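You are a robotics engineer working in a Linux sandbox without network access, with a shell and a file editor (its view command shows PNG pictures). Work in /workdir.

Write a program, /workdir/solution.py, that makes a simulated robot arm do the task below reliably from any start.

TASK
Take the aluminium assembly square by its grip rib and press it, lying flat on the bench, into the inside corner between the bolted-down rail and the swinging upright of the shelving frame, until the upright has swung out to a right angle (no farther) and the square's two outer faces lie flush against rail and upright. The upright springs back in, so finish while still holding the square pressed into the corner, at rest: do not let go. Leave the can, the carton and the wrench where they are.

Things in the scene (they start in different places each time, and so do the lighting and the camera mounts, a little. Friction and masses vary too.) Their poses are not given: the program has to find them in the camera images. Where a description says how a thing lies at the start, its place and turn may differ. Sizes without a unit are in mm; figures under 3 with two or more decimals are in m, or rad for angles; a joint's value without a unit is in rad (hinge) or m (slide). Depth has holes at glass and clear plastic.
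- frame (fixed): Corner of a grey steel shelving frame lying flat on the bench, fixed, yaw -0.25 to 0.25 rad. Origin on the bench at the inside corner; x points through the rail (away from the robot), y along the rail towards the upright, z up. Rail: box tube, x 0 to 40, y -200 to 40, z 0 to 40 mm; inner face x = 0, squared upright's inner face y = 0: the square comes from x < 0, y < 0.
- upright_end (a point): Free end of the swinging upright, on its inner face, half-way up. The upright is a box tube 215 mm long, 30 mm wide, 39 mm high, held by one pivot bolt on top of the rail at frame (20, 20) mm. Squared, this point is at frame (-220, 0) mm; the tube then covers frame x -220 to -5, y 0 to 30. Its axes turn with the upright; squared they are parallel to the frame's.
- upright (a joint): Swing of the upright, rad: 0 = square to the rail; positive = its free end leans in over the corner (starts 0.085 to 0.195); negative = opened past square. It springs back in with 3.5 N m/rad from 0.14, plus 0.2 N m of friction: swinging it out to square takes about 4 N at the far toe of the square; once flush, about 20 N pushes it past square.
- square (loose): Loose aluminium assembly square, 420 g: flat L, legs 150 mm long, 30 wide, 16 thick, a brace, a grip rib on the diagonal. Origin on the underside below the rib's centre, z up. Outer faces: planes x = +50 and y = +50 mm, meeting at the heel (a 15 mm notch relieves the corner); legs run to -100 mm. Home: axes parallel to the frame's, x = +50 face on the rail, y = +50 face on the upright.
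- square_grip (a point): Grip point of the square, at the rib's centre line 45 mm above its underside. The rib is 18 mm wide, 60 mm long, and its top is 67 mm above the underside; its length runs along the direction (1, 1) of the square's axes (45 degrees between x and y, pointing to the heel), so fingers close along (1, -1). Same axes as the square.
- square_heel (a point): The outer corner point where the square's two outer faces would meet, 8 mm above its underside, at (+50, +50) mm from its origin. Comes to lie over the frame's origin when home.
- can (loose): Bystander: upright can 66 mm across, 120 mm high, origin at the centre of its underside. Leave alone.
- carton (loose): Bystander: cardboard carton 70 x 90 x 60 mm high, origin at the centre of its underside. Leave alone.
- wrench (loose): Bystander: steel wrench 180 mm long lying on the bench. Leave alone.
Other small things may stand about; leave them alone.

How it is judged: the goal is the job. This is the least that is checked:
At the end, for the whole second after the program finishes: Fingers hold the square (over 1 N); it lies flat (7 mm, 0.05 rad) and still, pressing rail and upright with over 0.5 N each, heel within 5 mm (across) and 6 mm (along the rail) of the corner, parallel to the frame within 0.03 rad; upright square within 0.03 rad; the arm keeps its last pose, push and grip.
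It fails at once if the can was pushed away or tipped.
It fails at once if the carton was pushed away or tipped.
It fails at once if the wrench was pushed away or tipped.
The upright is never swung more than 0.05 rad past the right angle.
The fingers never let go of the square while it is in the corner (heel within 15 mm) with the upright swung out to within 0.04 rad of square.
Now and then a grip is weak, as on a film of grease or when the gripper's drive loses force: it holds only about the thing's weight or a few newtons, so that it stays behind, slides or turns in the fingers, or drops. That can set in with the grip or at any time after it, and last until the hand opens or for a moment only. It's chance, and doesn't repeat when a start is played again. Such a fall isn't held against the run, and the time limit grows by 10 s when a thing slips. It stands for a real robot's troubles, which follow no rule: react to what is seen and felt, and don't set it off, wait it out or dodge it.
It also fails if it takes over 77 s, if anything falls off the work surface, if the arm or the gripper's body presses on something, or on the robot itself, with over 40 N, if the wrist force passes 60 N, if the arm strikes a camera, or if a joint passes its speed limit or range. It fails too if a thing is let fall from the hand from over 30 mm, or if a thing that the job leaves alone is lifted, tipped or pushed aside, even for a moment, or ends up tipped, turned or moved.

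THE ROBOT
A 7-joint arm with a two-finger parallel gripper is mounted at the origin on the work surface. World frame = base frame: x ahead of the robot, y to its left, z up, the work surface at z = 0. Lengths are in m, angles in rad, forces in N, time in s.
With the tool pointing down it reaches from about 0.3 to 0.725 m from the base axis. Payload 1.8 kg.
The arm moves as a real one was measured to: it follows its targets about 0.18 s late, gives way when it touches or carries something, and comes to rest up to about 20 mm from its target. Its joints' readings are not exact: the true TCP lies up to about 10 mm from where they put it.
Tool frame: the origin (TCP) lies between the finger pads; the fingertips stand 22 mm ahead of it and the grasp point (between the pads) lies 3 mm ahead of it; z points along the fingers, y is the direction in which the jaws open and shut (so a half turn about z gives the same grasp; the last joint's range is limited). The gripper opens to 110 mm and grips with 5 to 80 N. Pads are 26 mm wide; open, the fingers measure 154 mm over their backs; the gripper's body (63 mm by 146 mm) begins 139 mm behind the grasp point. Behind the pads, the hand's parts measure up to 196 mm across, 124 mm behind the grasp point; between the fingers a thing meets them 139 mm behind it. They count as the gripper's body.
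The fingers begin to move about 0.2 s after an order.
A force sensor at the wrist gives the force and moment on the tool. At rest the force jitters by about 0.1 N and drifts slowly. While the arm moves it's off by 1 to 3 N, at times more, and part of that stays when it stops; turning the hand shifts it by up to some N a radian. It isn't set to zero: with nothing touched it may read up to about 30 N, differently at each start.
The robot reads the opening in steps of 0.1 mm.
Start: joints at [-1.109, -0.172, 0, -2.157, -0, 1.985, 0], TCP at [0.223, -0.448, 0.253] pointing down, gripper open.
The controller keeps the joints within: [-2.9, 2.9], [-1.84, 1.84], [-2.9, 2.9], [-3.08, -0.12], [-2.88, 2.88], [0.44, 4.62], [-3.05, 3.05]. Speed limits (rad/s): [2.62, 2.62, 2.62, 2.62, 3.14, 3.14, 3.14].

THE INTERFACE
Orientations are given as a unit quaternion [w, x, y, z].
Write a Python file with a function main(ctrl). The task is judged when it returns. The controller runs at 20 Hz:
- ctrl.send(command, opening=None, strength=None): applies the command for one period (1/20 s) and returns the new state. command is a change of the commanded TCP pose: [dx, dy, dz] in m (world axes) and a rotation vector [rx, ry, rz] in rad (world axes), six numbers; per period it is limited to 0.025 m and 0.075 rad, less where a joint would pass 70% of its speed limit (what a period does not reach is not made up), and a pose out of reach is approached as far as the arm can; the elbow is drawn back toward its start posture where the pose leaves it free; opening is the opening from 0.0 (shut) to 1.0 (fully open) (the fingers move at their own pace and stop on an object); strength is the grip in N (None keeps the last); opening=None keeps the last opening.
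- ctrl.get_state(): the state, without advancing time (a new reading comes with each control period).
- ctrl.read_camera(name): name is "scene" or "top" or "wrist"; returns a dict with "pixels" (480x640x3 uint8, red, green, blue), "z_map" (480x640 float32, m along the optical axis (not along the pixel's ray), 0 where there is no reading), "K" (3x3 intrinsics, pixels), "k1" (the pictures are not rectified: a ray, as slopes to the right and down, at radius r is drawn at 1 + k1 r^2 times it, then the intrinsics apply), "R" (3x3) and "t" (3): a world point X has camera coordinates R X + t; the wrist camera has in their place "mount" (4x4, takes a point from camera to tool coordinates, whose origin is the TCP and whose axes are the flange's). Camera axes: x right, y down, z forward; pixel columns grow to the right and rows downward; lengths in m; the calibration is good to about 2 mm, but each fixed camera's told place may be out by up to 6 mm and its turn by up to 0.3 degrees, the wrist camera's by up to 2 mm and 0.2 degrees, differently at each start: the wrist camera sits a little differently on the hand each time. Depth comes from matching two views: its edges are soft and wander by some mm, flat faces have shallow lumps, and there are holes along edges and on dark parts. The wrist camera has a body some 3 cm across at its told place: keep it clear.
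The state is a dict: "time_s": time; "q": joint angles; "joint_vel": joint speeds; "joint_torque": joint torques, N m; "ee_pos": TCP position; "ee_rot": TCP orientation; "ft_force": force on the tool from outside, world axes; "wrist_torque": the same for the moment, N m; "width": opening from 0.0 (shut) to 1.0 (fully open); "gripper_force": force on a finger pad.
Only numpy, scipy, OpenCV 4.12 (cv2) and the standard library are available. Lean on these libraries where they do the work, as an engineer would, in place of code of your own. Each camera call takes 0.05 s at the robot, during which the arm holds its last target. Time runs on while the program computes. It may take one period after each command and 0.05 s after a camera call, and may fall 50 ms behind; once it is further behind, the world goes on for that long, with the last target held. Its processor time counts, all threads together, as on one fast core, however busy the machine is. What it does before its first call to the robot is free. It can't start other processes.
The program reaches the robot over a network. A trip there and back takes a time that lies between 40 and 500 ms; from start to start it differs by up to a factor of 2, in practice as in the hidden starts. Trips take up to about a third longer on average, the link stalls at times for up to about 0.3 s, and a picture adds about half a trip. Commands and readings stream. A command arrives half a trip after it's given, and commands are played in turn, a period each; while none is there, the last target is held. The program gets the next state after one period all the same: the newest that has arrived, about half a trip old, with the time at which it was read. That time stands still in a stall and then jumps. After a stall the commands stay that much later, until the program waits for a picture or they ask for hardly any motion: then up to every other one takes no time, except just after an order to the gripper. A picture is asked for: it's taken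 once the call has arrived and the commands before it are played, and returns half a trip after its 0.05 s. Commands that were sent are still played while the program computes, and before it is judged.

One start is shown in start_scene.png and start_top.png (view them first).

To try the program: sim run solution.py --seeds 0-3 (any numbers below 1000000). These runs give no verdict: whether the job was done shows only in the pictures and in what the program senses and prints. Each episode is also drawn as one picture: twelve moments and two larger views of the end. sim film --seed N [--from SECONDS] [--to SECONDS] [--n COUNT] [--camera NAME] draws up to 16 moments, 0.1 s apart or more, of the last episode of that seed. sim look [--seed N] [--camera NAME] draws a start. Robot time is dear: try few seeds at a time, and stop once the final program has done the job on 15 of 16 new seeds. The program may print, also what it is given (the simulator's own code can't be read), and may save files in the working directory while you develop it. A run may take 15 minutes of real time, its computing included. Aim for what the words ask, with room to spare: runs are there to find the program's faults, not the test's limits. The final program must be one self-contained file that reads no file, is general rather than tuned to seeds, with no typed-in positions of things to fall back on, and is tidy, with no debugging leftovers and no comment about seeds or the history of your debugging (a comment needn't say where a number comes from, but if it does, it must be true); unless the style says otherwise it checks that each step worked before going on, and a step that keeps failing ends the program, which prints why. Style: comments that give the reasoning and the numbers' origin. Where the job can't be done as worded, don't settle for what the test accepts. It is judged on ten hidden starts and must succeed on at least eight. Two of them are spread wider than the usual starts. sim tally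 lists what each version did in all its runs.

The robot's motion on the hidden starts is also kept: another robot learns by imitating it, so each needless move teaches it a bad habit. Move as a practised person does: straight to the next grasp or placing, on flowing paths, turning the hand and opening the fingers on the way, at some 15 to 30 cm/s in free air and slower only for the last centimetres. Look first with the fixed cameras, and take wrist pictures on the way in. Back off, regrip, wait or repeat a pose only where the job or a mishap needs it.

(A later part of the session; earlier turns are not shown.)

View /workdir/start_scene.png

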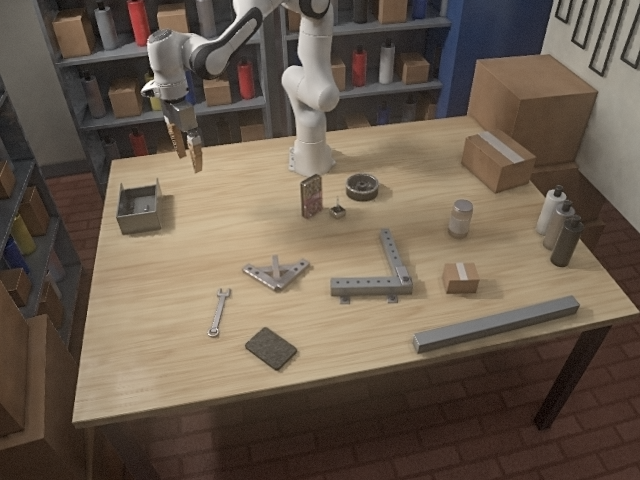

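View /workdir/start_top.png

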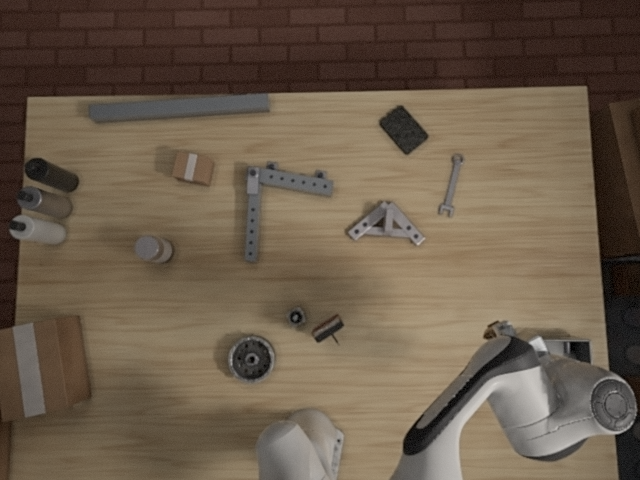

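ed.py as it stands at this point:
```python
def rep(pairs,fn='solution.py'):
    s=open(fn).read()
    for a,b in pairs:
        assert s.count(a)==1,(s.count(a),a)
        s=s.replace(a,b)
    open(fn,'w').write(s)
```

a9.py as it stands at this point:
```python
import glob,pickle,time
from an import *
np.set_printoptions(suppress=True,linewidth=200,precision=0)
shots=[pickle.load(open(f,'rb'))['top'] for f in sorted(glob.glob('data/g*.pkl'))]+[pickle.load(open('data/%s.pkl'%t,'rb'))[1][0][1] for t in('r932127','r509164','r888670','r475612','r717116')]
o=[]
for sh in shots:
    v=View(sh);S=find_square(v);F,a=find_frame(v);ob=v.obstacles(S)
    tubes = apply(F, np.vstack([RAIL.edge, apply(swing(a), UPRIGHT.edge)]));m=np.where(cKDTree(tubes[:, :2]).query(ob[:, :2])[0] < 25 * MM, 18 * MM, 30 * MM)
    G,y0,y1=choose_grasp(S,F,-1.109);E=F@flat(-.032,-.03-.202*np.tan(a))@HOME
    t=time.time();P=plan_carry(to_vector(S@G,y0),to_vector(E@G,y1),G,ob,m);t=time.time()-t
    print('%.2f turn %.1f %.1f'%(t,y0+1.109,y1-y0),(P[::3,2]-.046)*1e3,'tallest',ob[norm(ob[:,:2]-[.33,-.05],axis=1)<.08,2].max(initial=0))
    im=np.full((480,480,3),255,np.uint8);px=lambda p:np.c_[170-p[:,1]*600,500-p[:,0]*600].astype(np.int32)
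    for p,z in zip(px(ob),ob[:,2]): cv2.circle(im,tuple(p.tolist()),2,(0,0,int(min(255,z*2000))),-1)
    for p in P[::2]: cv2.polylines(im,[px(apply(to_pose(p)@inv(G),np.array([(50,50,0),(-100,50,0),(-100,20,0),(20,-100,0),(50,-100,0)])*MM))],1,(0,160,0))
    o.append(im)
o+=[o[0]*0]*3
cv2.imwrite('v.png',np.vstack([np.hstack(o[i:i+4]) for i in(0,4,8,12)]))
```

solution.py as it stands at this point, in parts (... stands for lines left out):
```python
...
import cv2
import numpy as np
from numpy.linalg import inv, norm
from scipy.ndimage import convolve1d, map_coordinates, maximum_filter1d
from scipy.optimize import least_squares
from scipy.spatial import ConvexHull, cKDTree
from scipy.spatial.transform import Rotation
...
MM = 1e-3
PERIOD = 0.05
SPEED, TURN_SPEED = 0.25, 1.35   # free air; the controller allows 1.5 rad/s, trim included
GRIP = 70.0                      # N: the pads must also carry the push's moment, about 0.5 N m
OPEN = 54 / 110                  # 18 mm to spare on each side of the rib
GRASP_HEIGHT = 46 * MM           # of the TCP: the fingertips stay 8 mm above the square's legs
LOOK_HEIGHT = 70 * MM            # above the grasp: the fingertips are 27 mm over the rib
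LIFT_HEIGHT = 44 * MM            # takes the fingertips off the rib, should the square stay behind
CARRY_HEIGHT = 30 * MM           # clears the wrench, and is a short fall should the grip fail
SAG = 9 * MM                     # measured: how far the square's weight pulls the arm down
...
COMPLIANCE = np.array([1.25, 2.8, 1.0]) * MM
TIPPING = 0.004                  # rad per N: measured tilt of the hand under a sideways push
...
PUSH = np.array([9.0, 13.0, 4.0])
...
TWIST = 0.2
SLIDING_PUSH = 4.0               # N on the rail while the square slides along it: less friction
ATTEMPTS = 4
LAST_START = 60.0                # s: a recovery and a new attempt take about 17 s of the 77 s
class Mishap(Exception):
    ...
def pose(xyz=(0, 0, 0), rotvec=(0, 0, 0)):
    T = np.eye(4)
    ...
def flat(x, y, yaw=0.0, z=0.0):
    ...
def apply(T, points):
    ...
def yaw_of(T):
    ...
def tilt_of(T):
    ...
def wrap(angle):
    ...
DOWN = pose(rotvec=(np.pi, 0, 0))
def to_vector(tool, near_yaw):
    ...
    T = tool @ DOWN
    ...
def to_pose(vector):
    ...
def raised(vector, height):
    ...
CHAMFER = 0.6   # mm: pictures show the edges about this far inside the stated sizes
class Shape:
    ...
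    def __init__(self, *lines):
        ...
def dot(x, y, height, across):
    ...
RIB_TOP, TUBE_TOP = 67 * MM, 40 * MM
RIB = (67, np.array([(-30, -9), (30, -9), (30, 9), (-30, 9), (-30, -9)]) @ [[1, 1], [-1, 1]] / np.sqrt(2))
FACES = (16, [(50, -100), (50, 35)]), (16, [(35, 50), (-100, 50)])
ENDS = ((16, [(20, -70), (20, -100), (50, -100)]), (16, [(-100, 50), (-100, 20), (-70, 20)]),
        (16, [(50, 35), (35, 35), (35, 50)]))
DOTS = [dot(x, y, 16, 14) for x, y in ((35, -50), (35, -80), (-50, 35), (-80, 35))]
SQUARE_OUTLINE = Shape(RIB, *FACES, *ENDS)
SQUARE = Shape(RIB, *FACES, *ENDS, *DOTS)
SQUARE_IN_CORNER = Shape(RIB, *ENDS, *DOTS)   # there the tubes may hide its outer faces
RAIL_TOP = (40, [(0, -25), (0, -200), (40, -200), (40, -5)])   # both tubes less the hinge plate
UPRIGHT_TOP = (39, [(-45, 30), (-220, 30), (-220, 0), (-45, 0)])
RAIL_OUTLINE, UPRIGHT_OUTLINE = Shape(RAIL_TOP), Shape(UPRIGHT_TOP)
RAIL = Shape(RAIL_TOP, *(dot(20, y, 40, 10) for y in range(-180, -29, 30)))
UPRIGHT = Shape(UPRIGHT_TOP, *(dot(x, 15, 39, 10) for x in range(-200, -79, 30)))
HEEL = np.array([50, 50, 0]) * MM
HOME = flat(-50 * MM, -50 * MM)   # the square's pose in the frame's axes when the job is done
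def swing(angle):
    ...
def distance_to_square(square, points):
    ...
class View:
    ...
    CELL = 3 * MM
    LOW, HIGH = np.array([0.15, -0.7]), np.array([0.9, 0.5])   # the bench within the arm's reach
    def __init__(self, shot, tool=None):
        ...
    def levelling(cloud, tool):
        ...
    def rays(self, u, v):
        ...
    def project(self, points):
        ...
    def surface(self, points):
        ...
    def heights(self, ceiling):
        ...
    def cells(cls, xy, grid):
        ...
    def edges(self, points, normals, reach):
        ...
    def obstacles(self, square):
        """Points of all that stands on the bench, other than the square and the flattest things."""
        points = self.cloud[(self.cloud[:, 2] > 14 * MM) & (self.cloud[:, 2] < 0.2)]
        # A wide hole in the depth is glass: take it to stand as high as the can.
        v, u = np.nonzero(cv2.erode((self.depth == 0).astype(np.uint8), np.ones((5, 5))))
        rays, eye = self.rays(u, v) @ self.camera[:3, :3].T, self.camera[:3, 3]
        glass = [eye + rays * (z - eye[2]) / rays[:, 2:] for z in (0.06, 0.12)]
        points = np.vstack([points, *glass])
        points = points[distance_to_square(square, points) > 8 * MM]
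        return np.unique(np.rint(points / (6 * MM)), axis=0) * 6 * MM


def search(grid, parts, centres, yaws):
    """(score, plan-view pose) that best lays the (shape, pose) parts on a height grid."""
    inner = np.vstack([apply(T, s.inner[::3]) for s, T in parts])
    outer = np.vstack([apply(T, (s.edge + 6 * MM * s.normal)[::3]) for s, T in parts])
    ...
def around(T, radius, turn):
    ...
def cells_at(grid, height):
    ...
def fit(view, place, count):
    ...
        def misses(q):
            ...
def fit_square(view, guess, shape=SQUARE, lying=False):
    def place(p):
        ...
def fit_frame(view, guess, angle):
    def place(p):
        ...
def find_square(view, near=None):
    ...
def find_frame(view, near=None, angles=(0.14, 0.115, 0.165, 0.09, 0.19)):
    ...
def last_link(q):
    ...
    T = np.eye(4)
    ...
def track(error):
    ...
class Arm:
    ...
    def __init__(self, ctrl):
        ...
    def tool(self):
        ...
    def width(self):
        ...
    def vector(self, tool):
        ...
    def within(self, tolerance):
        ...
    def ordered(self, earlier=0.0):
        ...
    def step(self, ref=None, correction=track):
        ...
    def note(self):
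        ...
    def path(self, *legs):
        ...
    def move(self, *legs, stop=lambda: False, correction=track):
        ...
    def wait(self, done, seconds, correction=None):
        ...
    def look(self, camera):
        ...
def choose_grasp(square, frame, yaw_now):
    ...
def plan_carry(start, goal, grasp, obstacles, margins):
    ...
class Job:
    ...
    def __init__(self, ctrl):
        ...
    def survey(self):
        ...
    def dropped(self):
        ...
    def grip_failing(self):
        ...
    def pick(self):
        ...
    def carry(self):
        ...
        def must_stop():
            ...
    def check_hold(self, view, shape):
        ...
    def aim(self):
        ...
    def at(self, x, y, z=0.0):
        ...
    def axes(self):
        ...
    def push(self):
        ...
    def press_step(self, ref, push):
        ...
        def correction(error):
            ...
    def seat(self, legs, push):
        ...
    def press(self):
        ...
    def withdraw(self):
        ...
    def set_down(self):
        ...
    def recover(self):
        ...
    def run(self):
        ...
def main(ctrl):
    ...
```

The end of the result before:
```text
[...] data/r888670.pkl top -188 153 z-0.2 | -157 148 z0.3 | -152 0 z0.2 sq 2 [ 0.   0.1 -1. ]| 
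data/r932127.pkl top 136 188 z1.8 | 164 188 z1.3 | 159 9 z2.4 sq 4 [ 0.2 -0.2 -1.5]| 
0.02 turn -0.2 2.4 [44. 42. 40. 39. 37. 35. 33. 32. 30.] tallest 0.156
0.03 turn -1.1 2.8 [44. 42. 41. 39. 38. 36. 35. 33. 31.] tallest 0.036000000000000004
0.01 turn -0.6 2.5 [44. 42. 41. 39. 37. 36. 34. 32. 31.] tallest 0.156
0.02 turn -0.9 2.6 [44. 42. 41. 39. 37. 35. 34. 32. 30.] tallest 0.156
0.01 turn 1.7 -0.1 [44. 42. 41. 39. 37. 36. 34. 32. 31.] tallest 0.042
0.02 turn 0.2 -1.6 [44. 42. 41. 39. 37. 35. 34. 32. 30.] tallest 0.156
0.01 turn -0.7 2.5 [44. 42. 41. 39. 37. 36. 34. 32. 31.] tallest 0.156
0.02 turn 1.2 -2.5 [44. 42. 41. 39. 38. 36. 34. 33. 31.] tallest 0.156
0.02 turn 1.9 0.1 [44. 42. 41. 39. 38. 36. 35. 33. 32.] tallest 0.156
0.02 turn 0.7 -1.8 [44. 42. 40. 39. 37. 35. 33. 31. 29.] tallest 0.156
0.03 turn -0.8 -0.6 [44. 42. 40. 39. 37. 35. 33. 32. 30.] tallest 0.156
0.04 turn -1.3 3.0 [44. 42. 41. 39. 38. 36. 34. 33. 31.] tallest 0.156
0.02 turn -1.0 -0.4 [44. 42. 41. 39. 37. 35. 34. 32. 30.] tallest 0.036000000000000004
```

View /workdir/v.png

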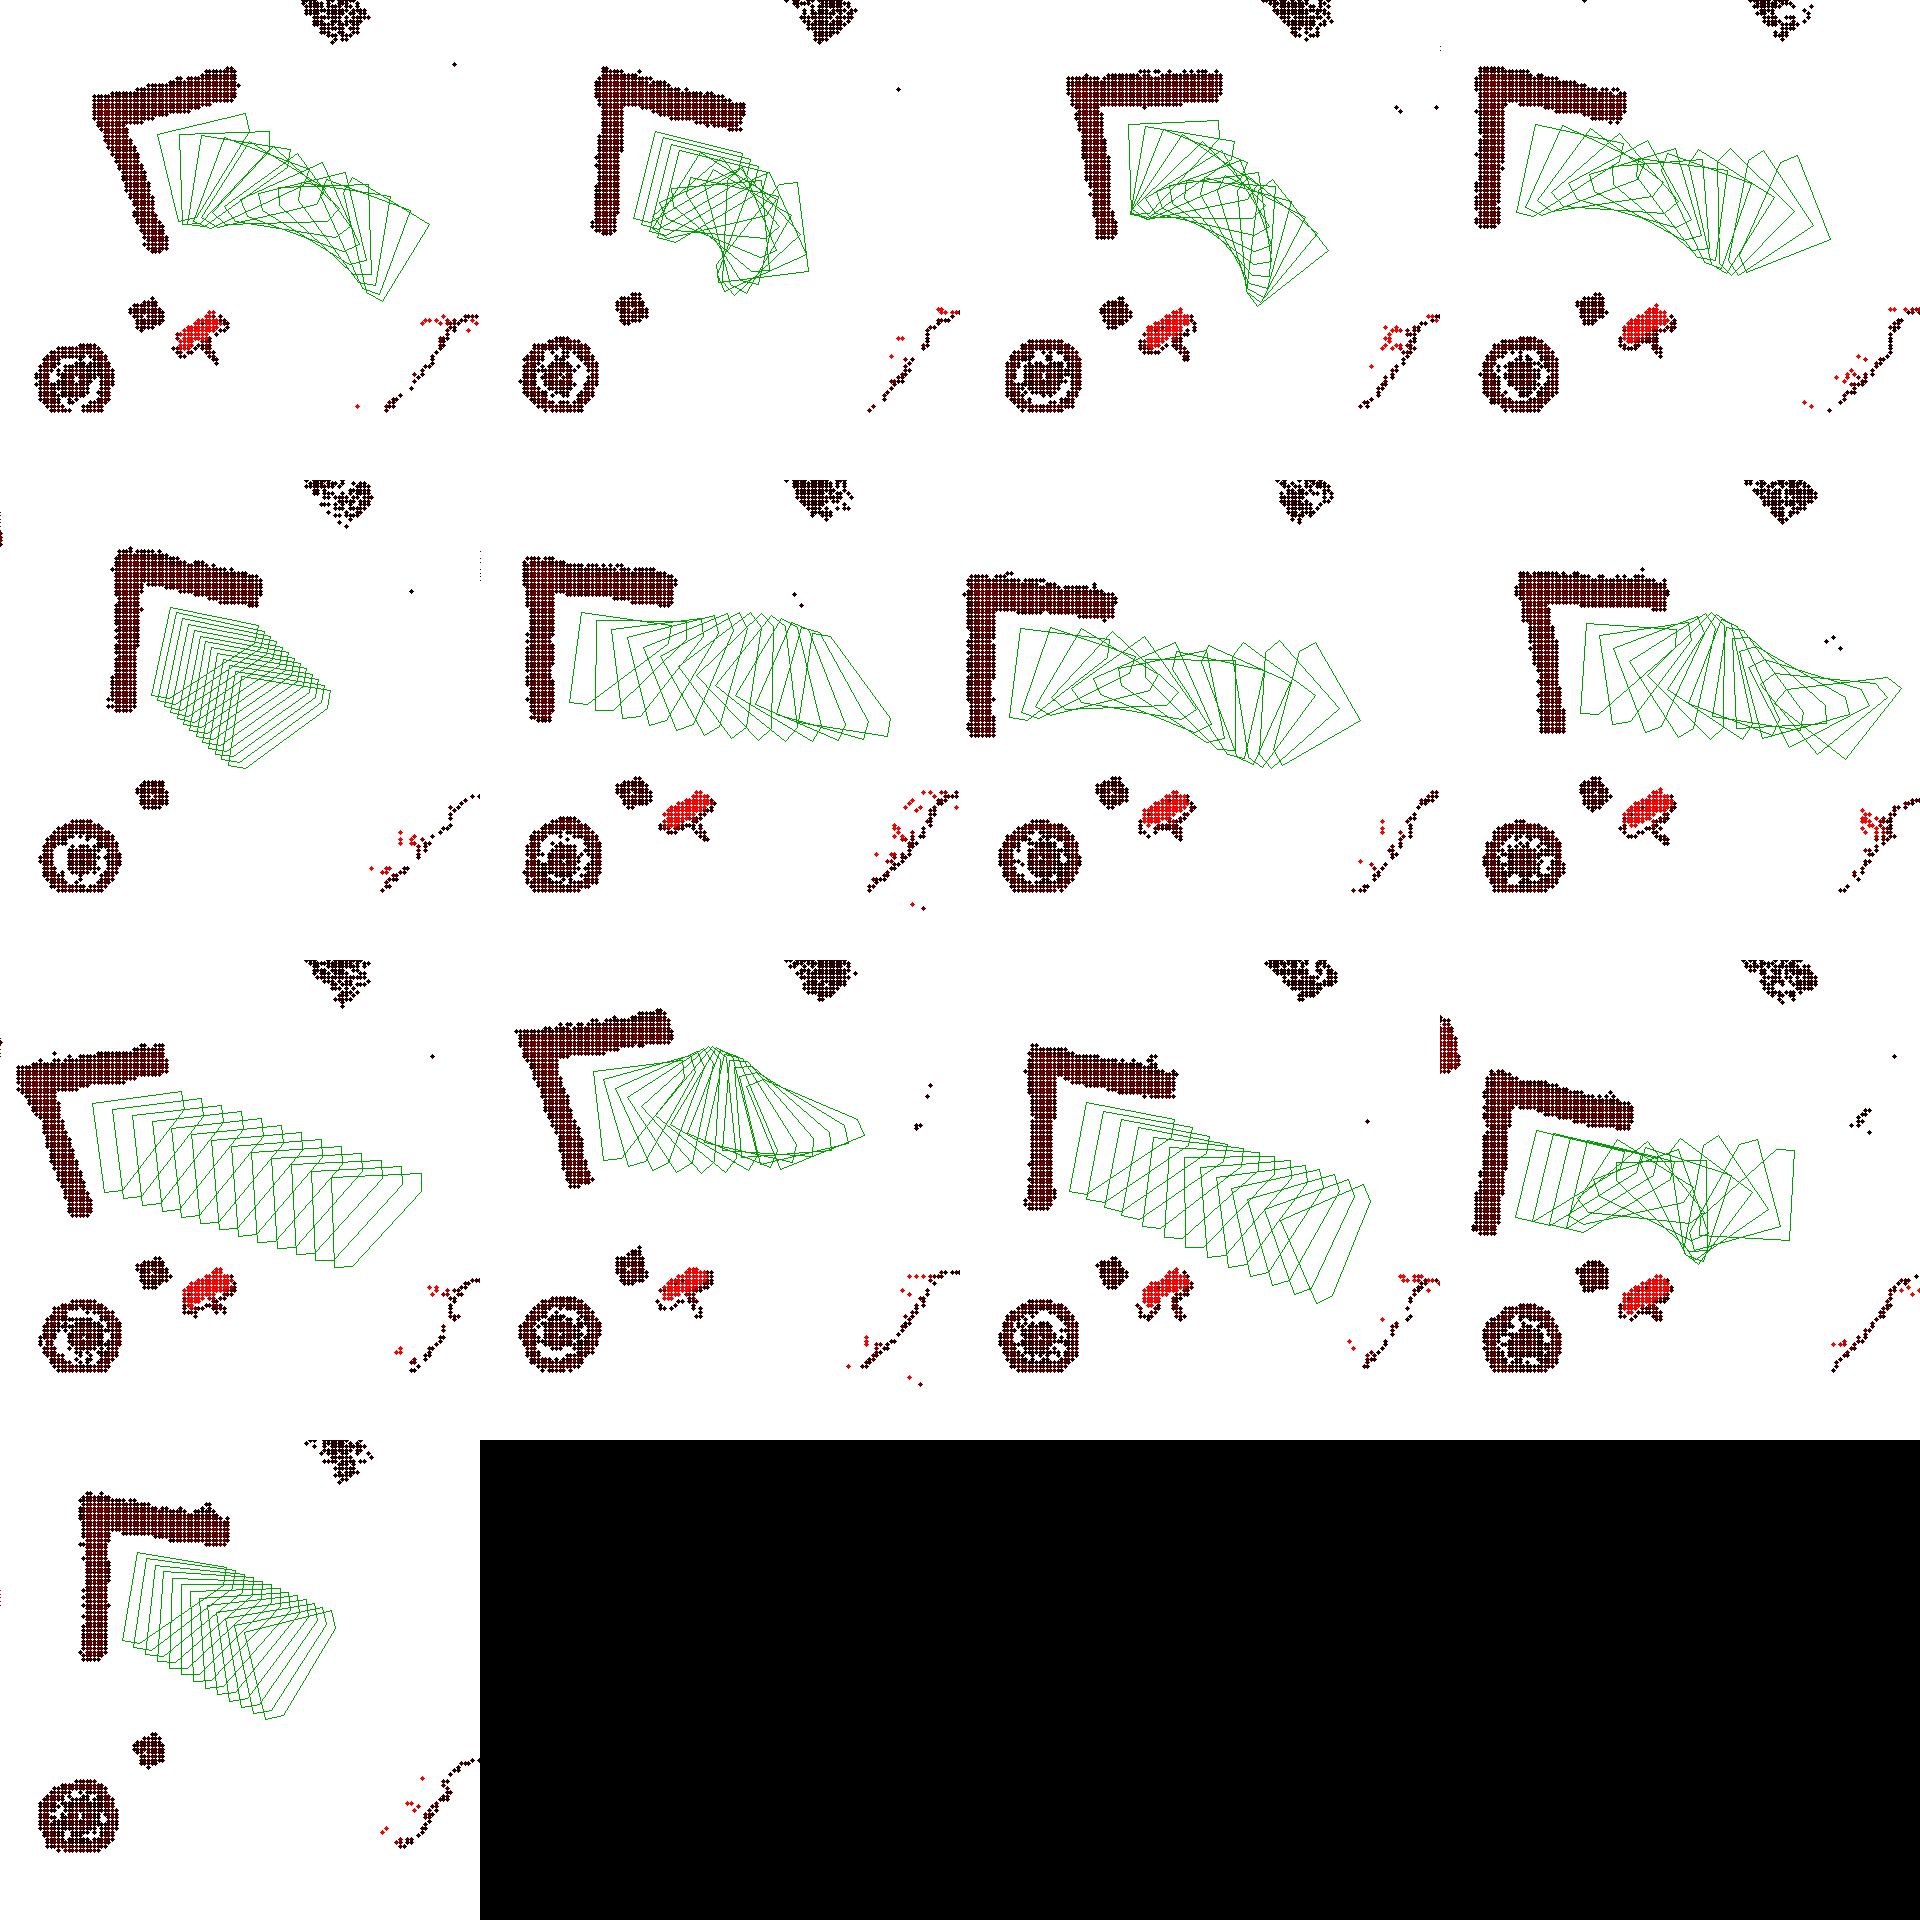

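```bash
cd /workdir; python3 - <<'E'
from ed import rep
rep([
("""        points = points[distance_to_square(square, points) > 8 * MM]
""","""        points = points[distance_to_square(square, points) > 8 * MM]
        # The arm's outline (it is all that is over 0.2 m) leaves stray points and holes.
        arm = np.zeros(self.depth.shape, np.uint8)
        u, v = np.rint(self.project(self.cloud[self.cloud[:, 2] > 0.2])).astype(int).T
        arm[v.clip(0, arm.shape[0] - 1), u.clip(0, arm.shape[1] - 1)] = 1
        arm = cv2.dilate(arm, np.ones((19, 19)))
        points = points[map_coordinates(arm, self.project(points).T[::-1], order=0) == 0]
""")])
E
python3 a9.py | tail -3
cat > fault.py <<'E'

def FAULT(job,r):
    send=r.send; S={'n':0,'on':False,'done':False,'st':None,'z0':None}
    def f(cmd,opening=None,strength=None):
        st=S['st']
        if st is not None and not S['done']:
            if opening>0 and S['on']: S['done']=True; S['on']=False
            elif MODE=='drop' and job.grasp is not None and abs(st['ee_pos'][1]-job.picked[1])>.1: S['on']=True
            elif MODE=='grease' and job.in_corner and job.push()[1]>11: S['on']=True
            elif MODE=='drive' and opening==0: S['on']=True
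            elif MODE=='stay' and job.grasp is not None: S['on']=True
        if S['on']:
            S['n']+=1
            if MODE=='drop' and S['n']<7: opening=.22
            if MODE in('grease','drive'): strength=5
            if MODE=='stay' and st['ee_pos'][2]-job.picked[2]<.044: opening=.175
        st=dict(send(cmd,opening,strength))
        if S['on'] and MODE=='grease' and st['width']>.1: st['gripper_force']=70.;st['width']=job.held_width/.11
        if S['on'] and MODE=='stay' and st['width']>.1: st['gripper_force']=70.;st['width']=(job.held_width-.14*max(0,st['ee_pos'][2]-job.picked[2]))/.11
        S['st']=st; return st
    r.send=f
E
i=13; for m in drop grease drive stay; do (cat solution.py rec.py devtail.py fault.py; echo "MODE='$m'") > dev_$m.py; echo == $m; sim run dev_$m.py --seeds $i; i=$((i+1)); done
```

```text
0.03 turn -0.8 -0.6 [44. 42. 40. 39. 37. 35. 33. 32. 30.] tallest 0.156
0.02 turn -1.3 3.0 [44. 42. 41. 39. 38. 36. 34. 33. 31.] tallest 0.156
0.02 turn -1.0 -0.4 [44. 42. 41. 39. 37. 35. 34. 32. 30.] tallest 0.036000000000000004
== drop
seed 13: ran (25.26 s, 0.72 s of it while the program computed)
  peaks (forces smoothed over 0.04 s; joint_speed as a share of its limit): {'wrist_N': 15.74, 'joint_speed': 0.41}
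  printed:
       sq 0.2 [  377.4  -260.5     0.  -2770.4     0. ] su 0.80 vs guess [-1.1  1.   0.  -7.2  0. ]
       frame support 0.86   fr [ 572.   276.    -1.1 -119.1    0. ] 0.090
       sq 2.7 [  374.8  -268.5     0.  -2748.5     0. ] su 0.81 vs guess [-3.8 -0.9  0.  61.9  0. ]
    Attempt 1, 8.6 s: the square slips in the fingers.
       sq 11.1 [  423.9   -32.1     0.  -1429.7     0. ] su 0.67 vs guess [ 0.3  1.9  0.  13.4  0. ]
       sq 13.0 [  422.7   -31.3     0.  -1427.7     0. ] su 0.67 vs guess [-1.5 -1.6  0.  42.1  0. ]
       sq 18.0 [ 472.4  184.2   27.3 -135.8   14.2] su 0.60 vs guess [-2.7 -0.1  0.2 -3.2  1.9]
       frame support 0.93   fr [572.  273.4   0.7 -89.6   0. ] 0.091
       frame support 0.75   fr [573.7 273.    1.  -91.7   0. ] -0.002
       sq 23.6 [519.3 227.6   0.4 -92.8  10.8] su 0.36 vs guess [-0.2 -0.4 -0.1 -3.3  9.5]
    Holding the square in the corner: upright -0.002 rad, square turned -0.001 and tilted 0.011 rad, heel at [ 0.  -0.2 -1.4] mm, push [ 8.2 12.8  5.3] N trip 0.16 q7 1.37 Mz 0.19 zmax 0.189
    tag r540738
seed 13 drawn, picture: /workdir/pics/film_25_13.png
1 run
== grease
seed 14: ran (33.43 s, 0.67 s of it while the program computed)
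  peaks (forces smoothed over 0.04 s; joint_speed as a share of its limit): {'wrist_N': 16.75, 'joint_speed': 0.5}
  printed:
       sq 0.4 [ 468.  -156.9    0.  1826.     0. ] su 0.74 vs guess [ 0.1  4.   0.  26.   0. ]
       frame support 0.79   fr [677.9  97.9   0.2 177.3   0. ] 0.164
       sq 3.4 [ 474.1 -169.5    0.  1844.4    0. ] su 0.90 vs guess [-0.6  0.1  0.  38.4  0. ]
       sq 8.6 [621.9 -42.1  24.8 203.6  14.9] su 0.61 vs guess [ 0.5  0.4 -0.9  2.5  7.4]
       frame support 0.26   fr [685.4  88.7   1.1 195.    0. ] 0.163
       frame support 0.56   fr [687.4  90.7   0.8 203.9   0. ] -0.001
    Attempt 1, 14.9 s: the square slides in the fingers under the push.
       frame support 0.30   fr [684.5  88.6   0.7 201.3   0. ] 0.099
       sq 19.6 [640.5 -52.4   0.  186.4   0. ] su 0.88 vs guess [-1.4  0.8  0.  24.5  0. ]
       sq 24.0 [631.  -26.4  30.5 198.3   6.9] su 0.61 vs guess [2.2 0.5 0.6 4.3 4.3]
       frame support 0.36   fr [683.1  90.2   1.2 198.9   0. ] 0.103
       frame support 0.34   fr [687.2  91.3   0.7 204.2   0. ] -0.006
       sq 31.8 [648.1  32.2   0.1 195.1  11.6] su 0.71 vs guess [-0.5 -0.6 -0.2 -2.5 12.5]
    Holding the square in the corner: upright -0.006 rad, square turned -0.009 and tilted 0.012 rad, heel at [ 0.1 -0.4 -1.4] mm, push [ 9.2 13.6  4.9] N trip 0.28 q7 2.23 Mz 0.03 zmax 0.120
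    tag r807995
seed 14 drawn, picture: /workdir/pics/film_26_14.png
1 run
== drive
seed 15: ran (23.39 s, 0.42 s of it while the program computed)
  peaks (forces smoothed over 0.04 s; joint_speed as a share of its limit): {'wrist_N': 16.1, 'joint_speed': 0.36}
  printed:
       sq 0.3 [ 483.  -292.5    0.   508.1    0. ] su 0.77 vs guess [ -0.5  -2.6   0.  -51.9   0. ]
       frame support 0.66   fr [ 593.7  234.     0.5 -228.2    0. ] 0.151
       sq 3.3 [ 484.7 -303.6    0.   528.9    0. ] su 0.49 vs guess [-0.8 -0.8  0.  20.8  0. ]
    Attempt 1, 7.0 s: the fingers have no firm hold on the rib.
       sq 9.2 [ 483.6 -304.     0.   528.4    0. ] su 0.78 vs guess [-0.2  2.2  0.  19.6  0. ]
       sq 14.7 [ 485.4  137.2   30.1 -229.6    1.8] su 0.57 vs guess [ 1.5  1.6 -3.6  2.6  4.6]
       frame support 0.85   fr [ 598.6  234.2   -0.5 -200.5    0. ] 0.147
       frame support 0.71   fr [ 600.3  232.2    0.1 -199.7    0. ] -0.013
       sq 21.9 [ 541.1  193.3   -0.9 -214.3   15.4] su 0.44 vs guess [-0.4 -0.6 -0.6 -6.3  9.6]
    Holding the square in the corner: upright -0.013 rad, square turned -0.015 and tilted 0.015 rad, heel at [ 0.4 -0.6 -2. ] mm, push [ 8.1 12.8  5.7] N trip 0.21 q7 1.85 Mz 0.19 zmax 0.125
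    tag r552502
seed 15 drawn, picture: /workdir/pics/film_27_15.png
1 run
== stay
seed 16: ran (29.74 s, 0.83 s of it while the program computed)
  peaks (forces smoothed over 0.04 s; joint_speed as a share of its limit): {'wrist_N': 15.87, 'joint_speed': 0.22}
  printed:
       sq 0.4 [  392.2  -200.8     0.  -1179.9     0. ] su 0.73 vs guess [ 0.1 -2.   0.   3.3  0. ]
       frame support 0.78   fr [673.8 142.    0.6 -88.7   0. ] 0.167
       sq 3.3 [  397.1  -201.2     0.  -1156.5     0. ] su 0.84 vs guess [-1.9 -0.3  0.   3.4  0. ]
    Attempt 1, 7.1 s: the square slips in the fingers.
       sq 13.0 [  393.9  -198.3     0.  -1158.4     0. ] su 0.68 vs guess [ 3.9 -1.8  0.   4.8  0. ]
       frame support 0.86   fr [673.8 142.   -0.3 -88.7   0. ] 0.168
       sq 15.8 [  398.7  -198.4     0.  -1138.9     0. ] su 0.83 vs guess [-3.2  2.4  0.  19.5  0. ]
       sq 21.6 [ 581.7   38.6   24.4 -108.2   21.6] su 0.63 vs guess [-0.7  0.3 -0.4  4.9  3.8]
       frame support 0.89   fr [679.  145.4   0.3 -47.3   0. ] 0.153
       frame support 0.70   fr [681.3 145.2   0.6 -49.9   0. ] -0.001
       sq 28.1 [629.1  97.4  -0.5 -53.6   2.9] su 0.46 vs guess [-0.4 -0.7 -0.5  2.   6.2]
    Holding the square in the corner: upright -0.001 rad, square turned -0.004 and tilted 0.003 rad, heel at [ 0.4 -0.5 -1.1] mm, push [ 8.6 13.   6.2] N trip 0.33 q7 0.58 Mz 0.18 zmax 0.253
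    tag r439675
seed 16 drawn, picture: /workdir/pics/film_28_16.png
1 run
```

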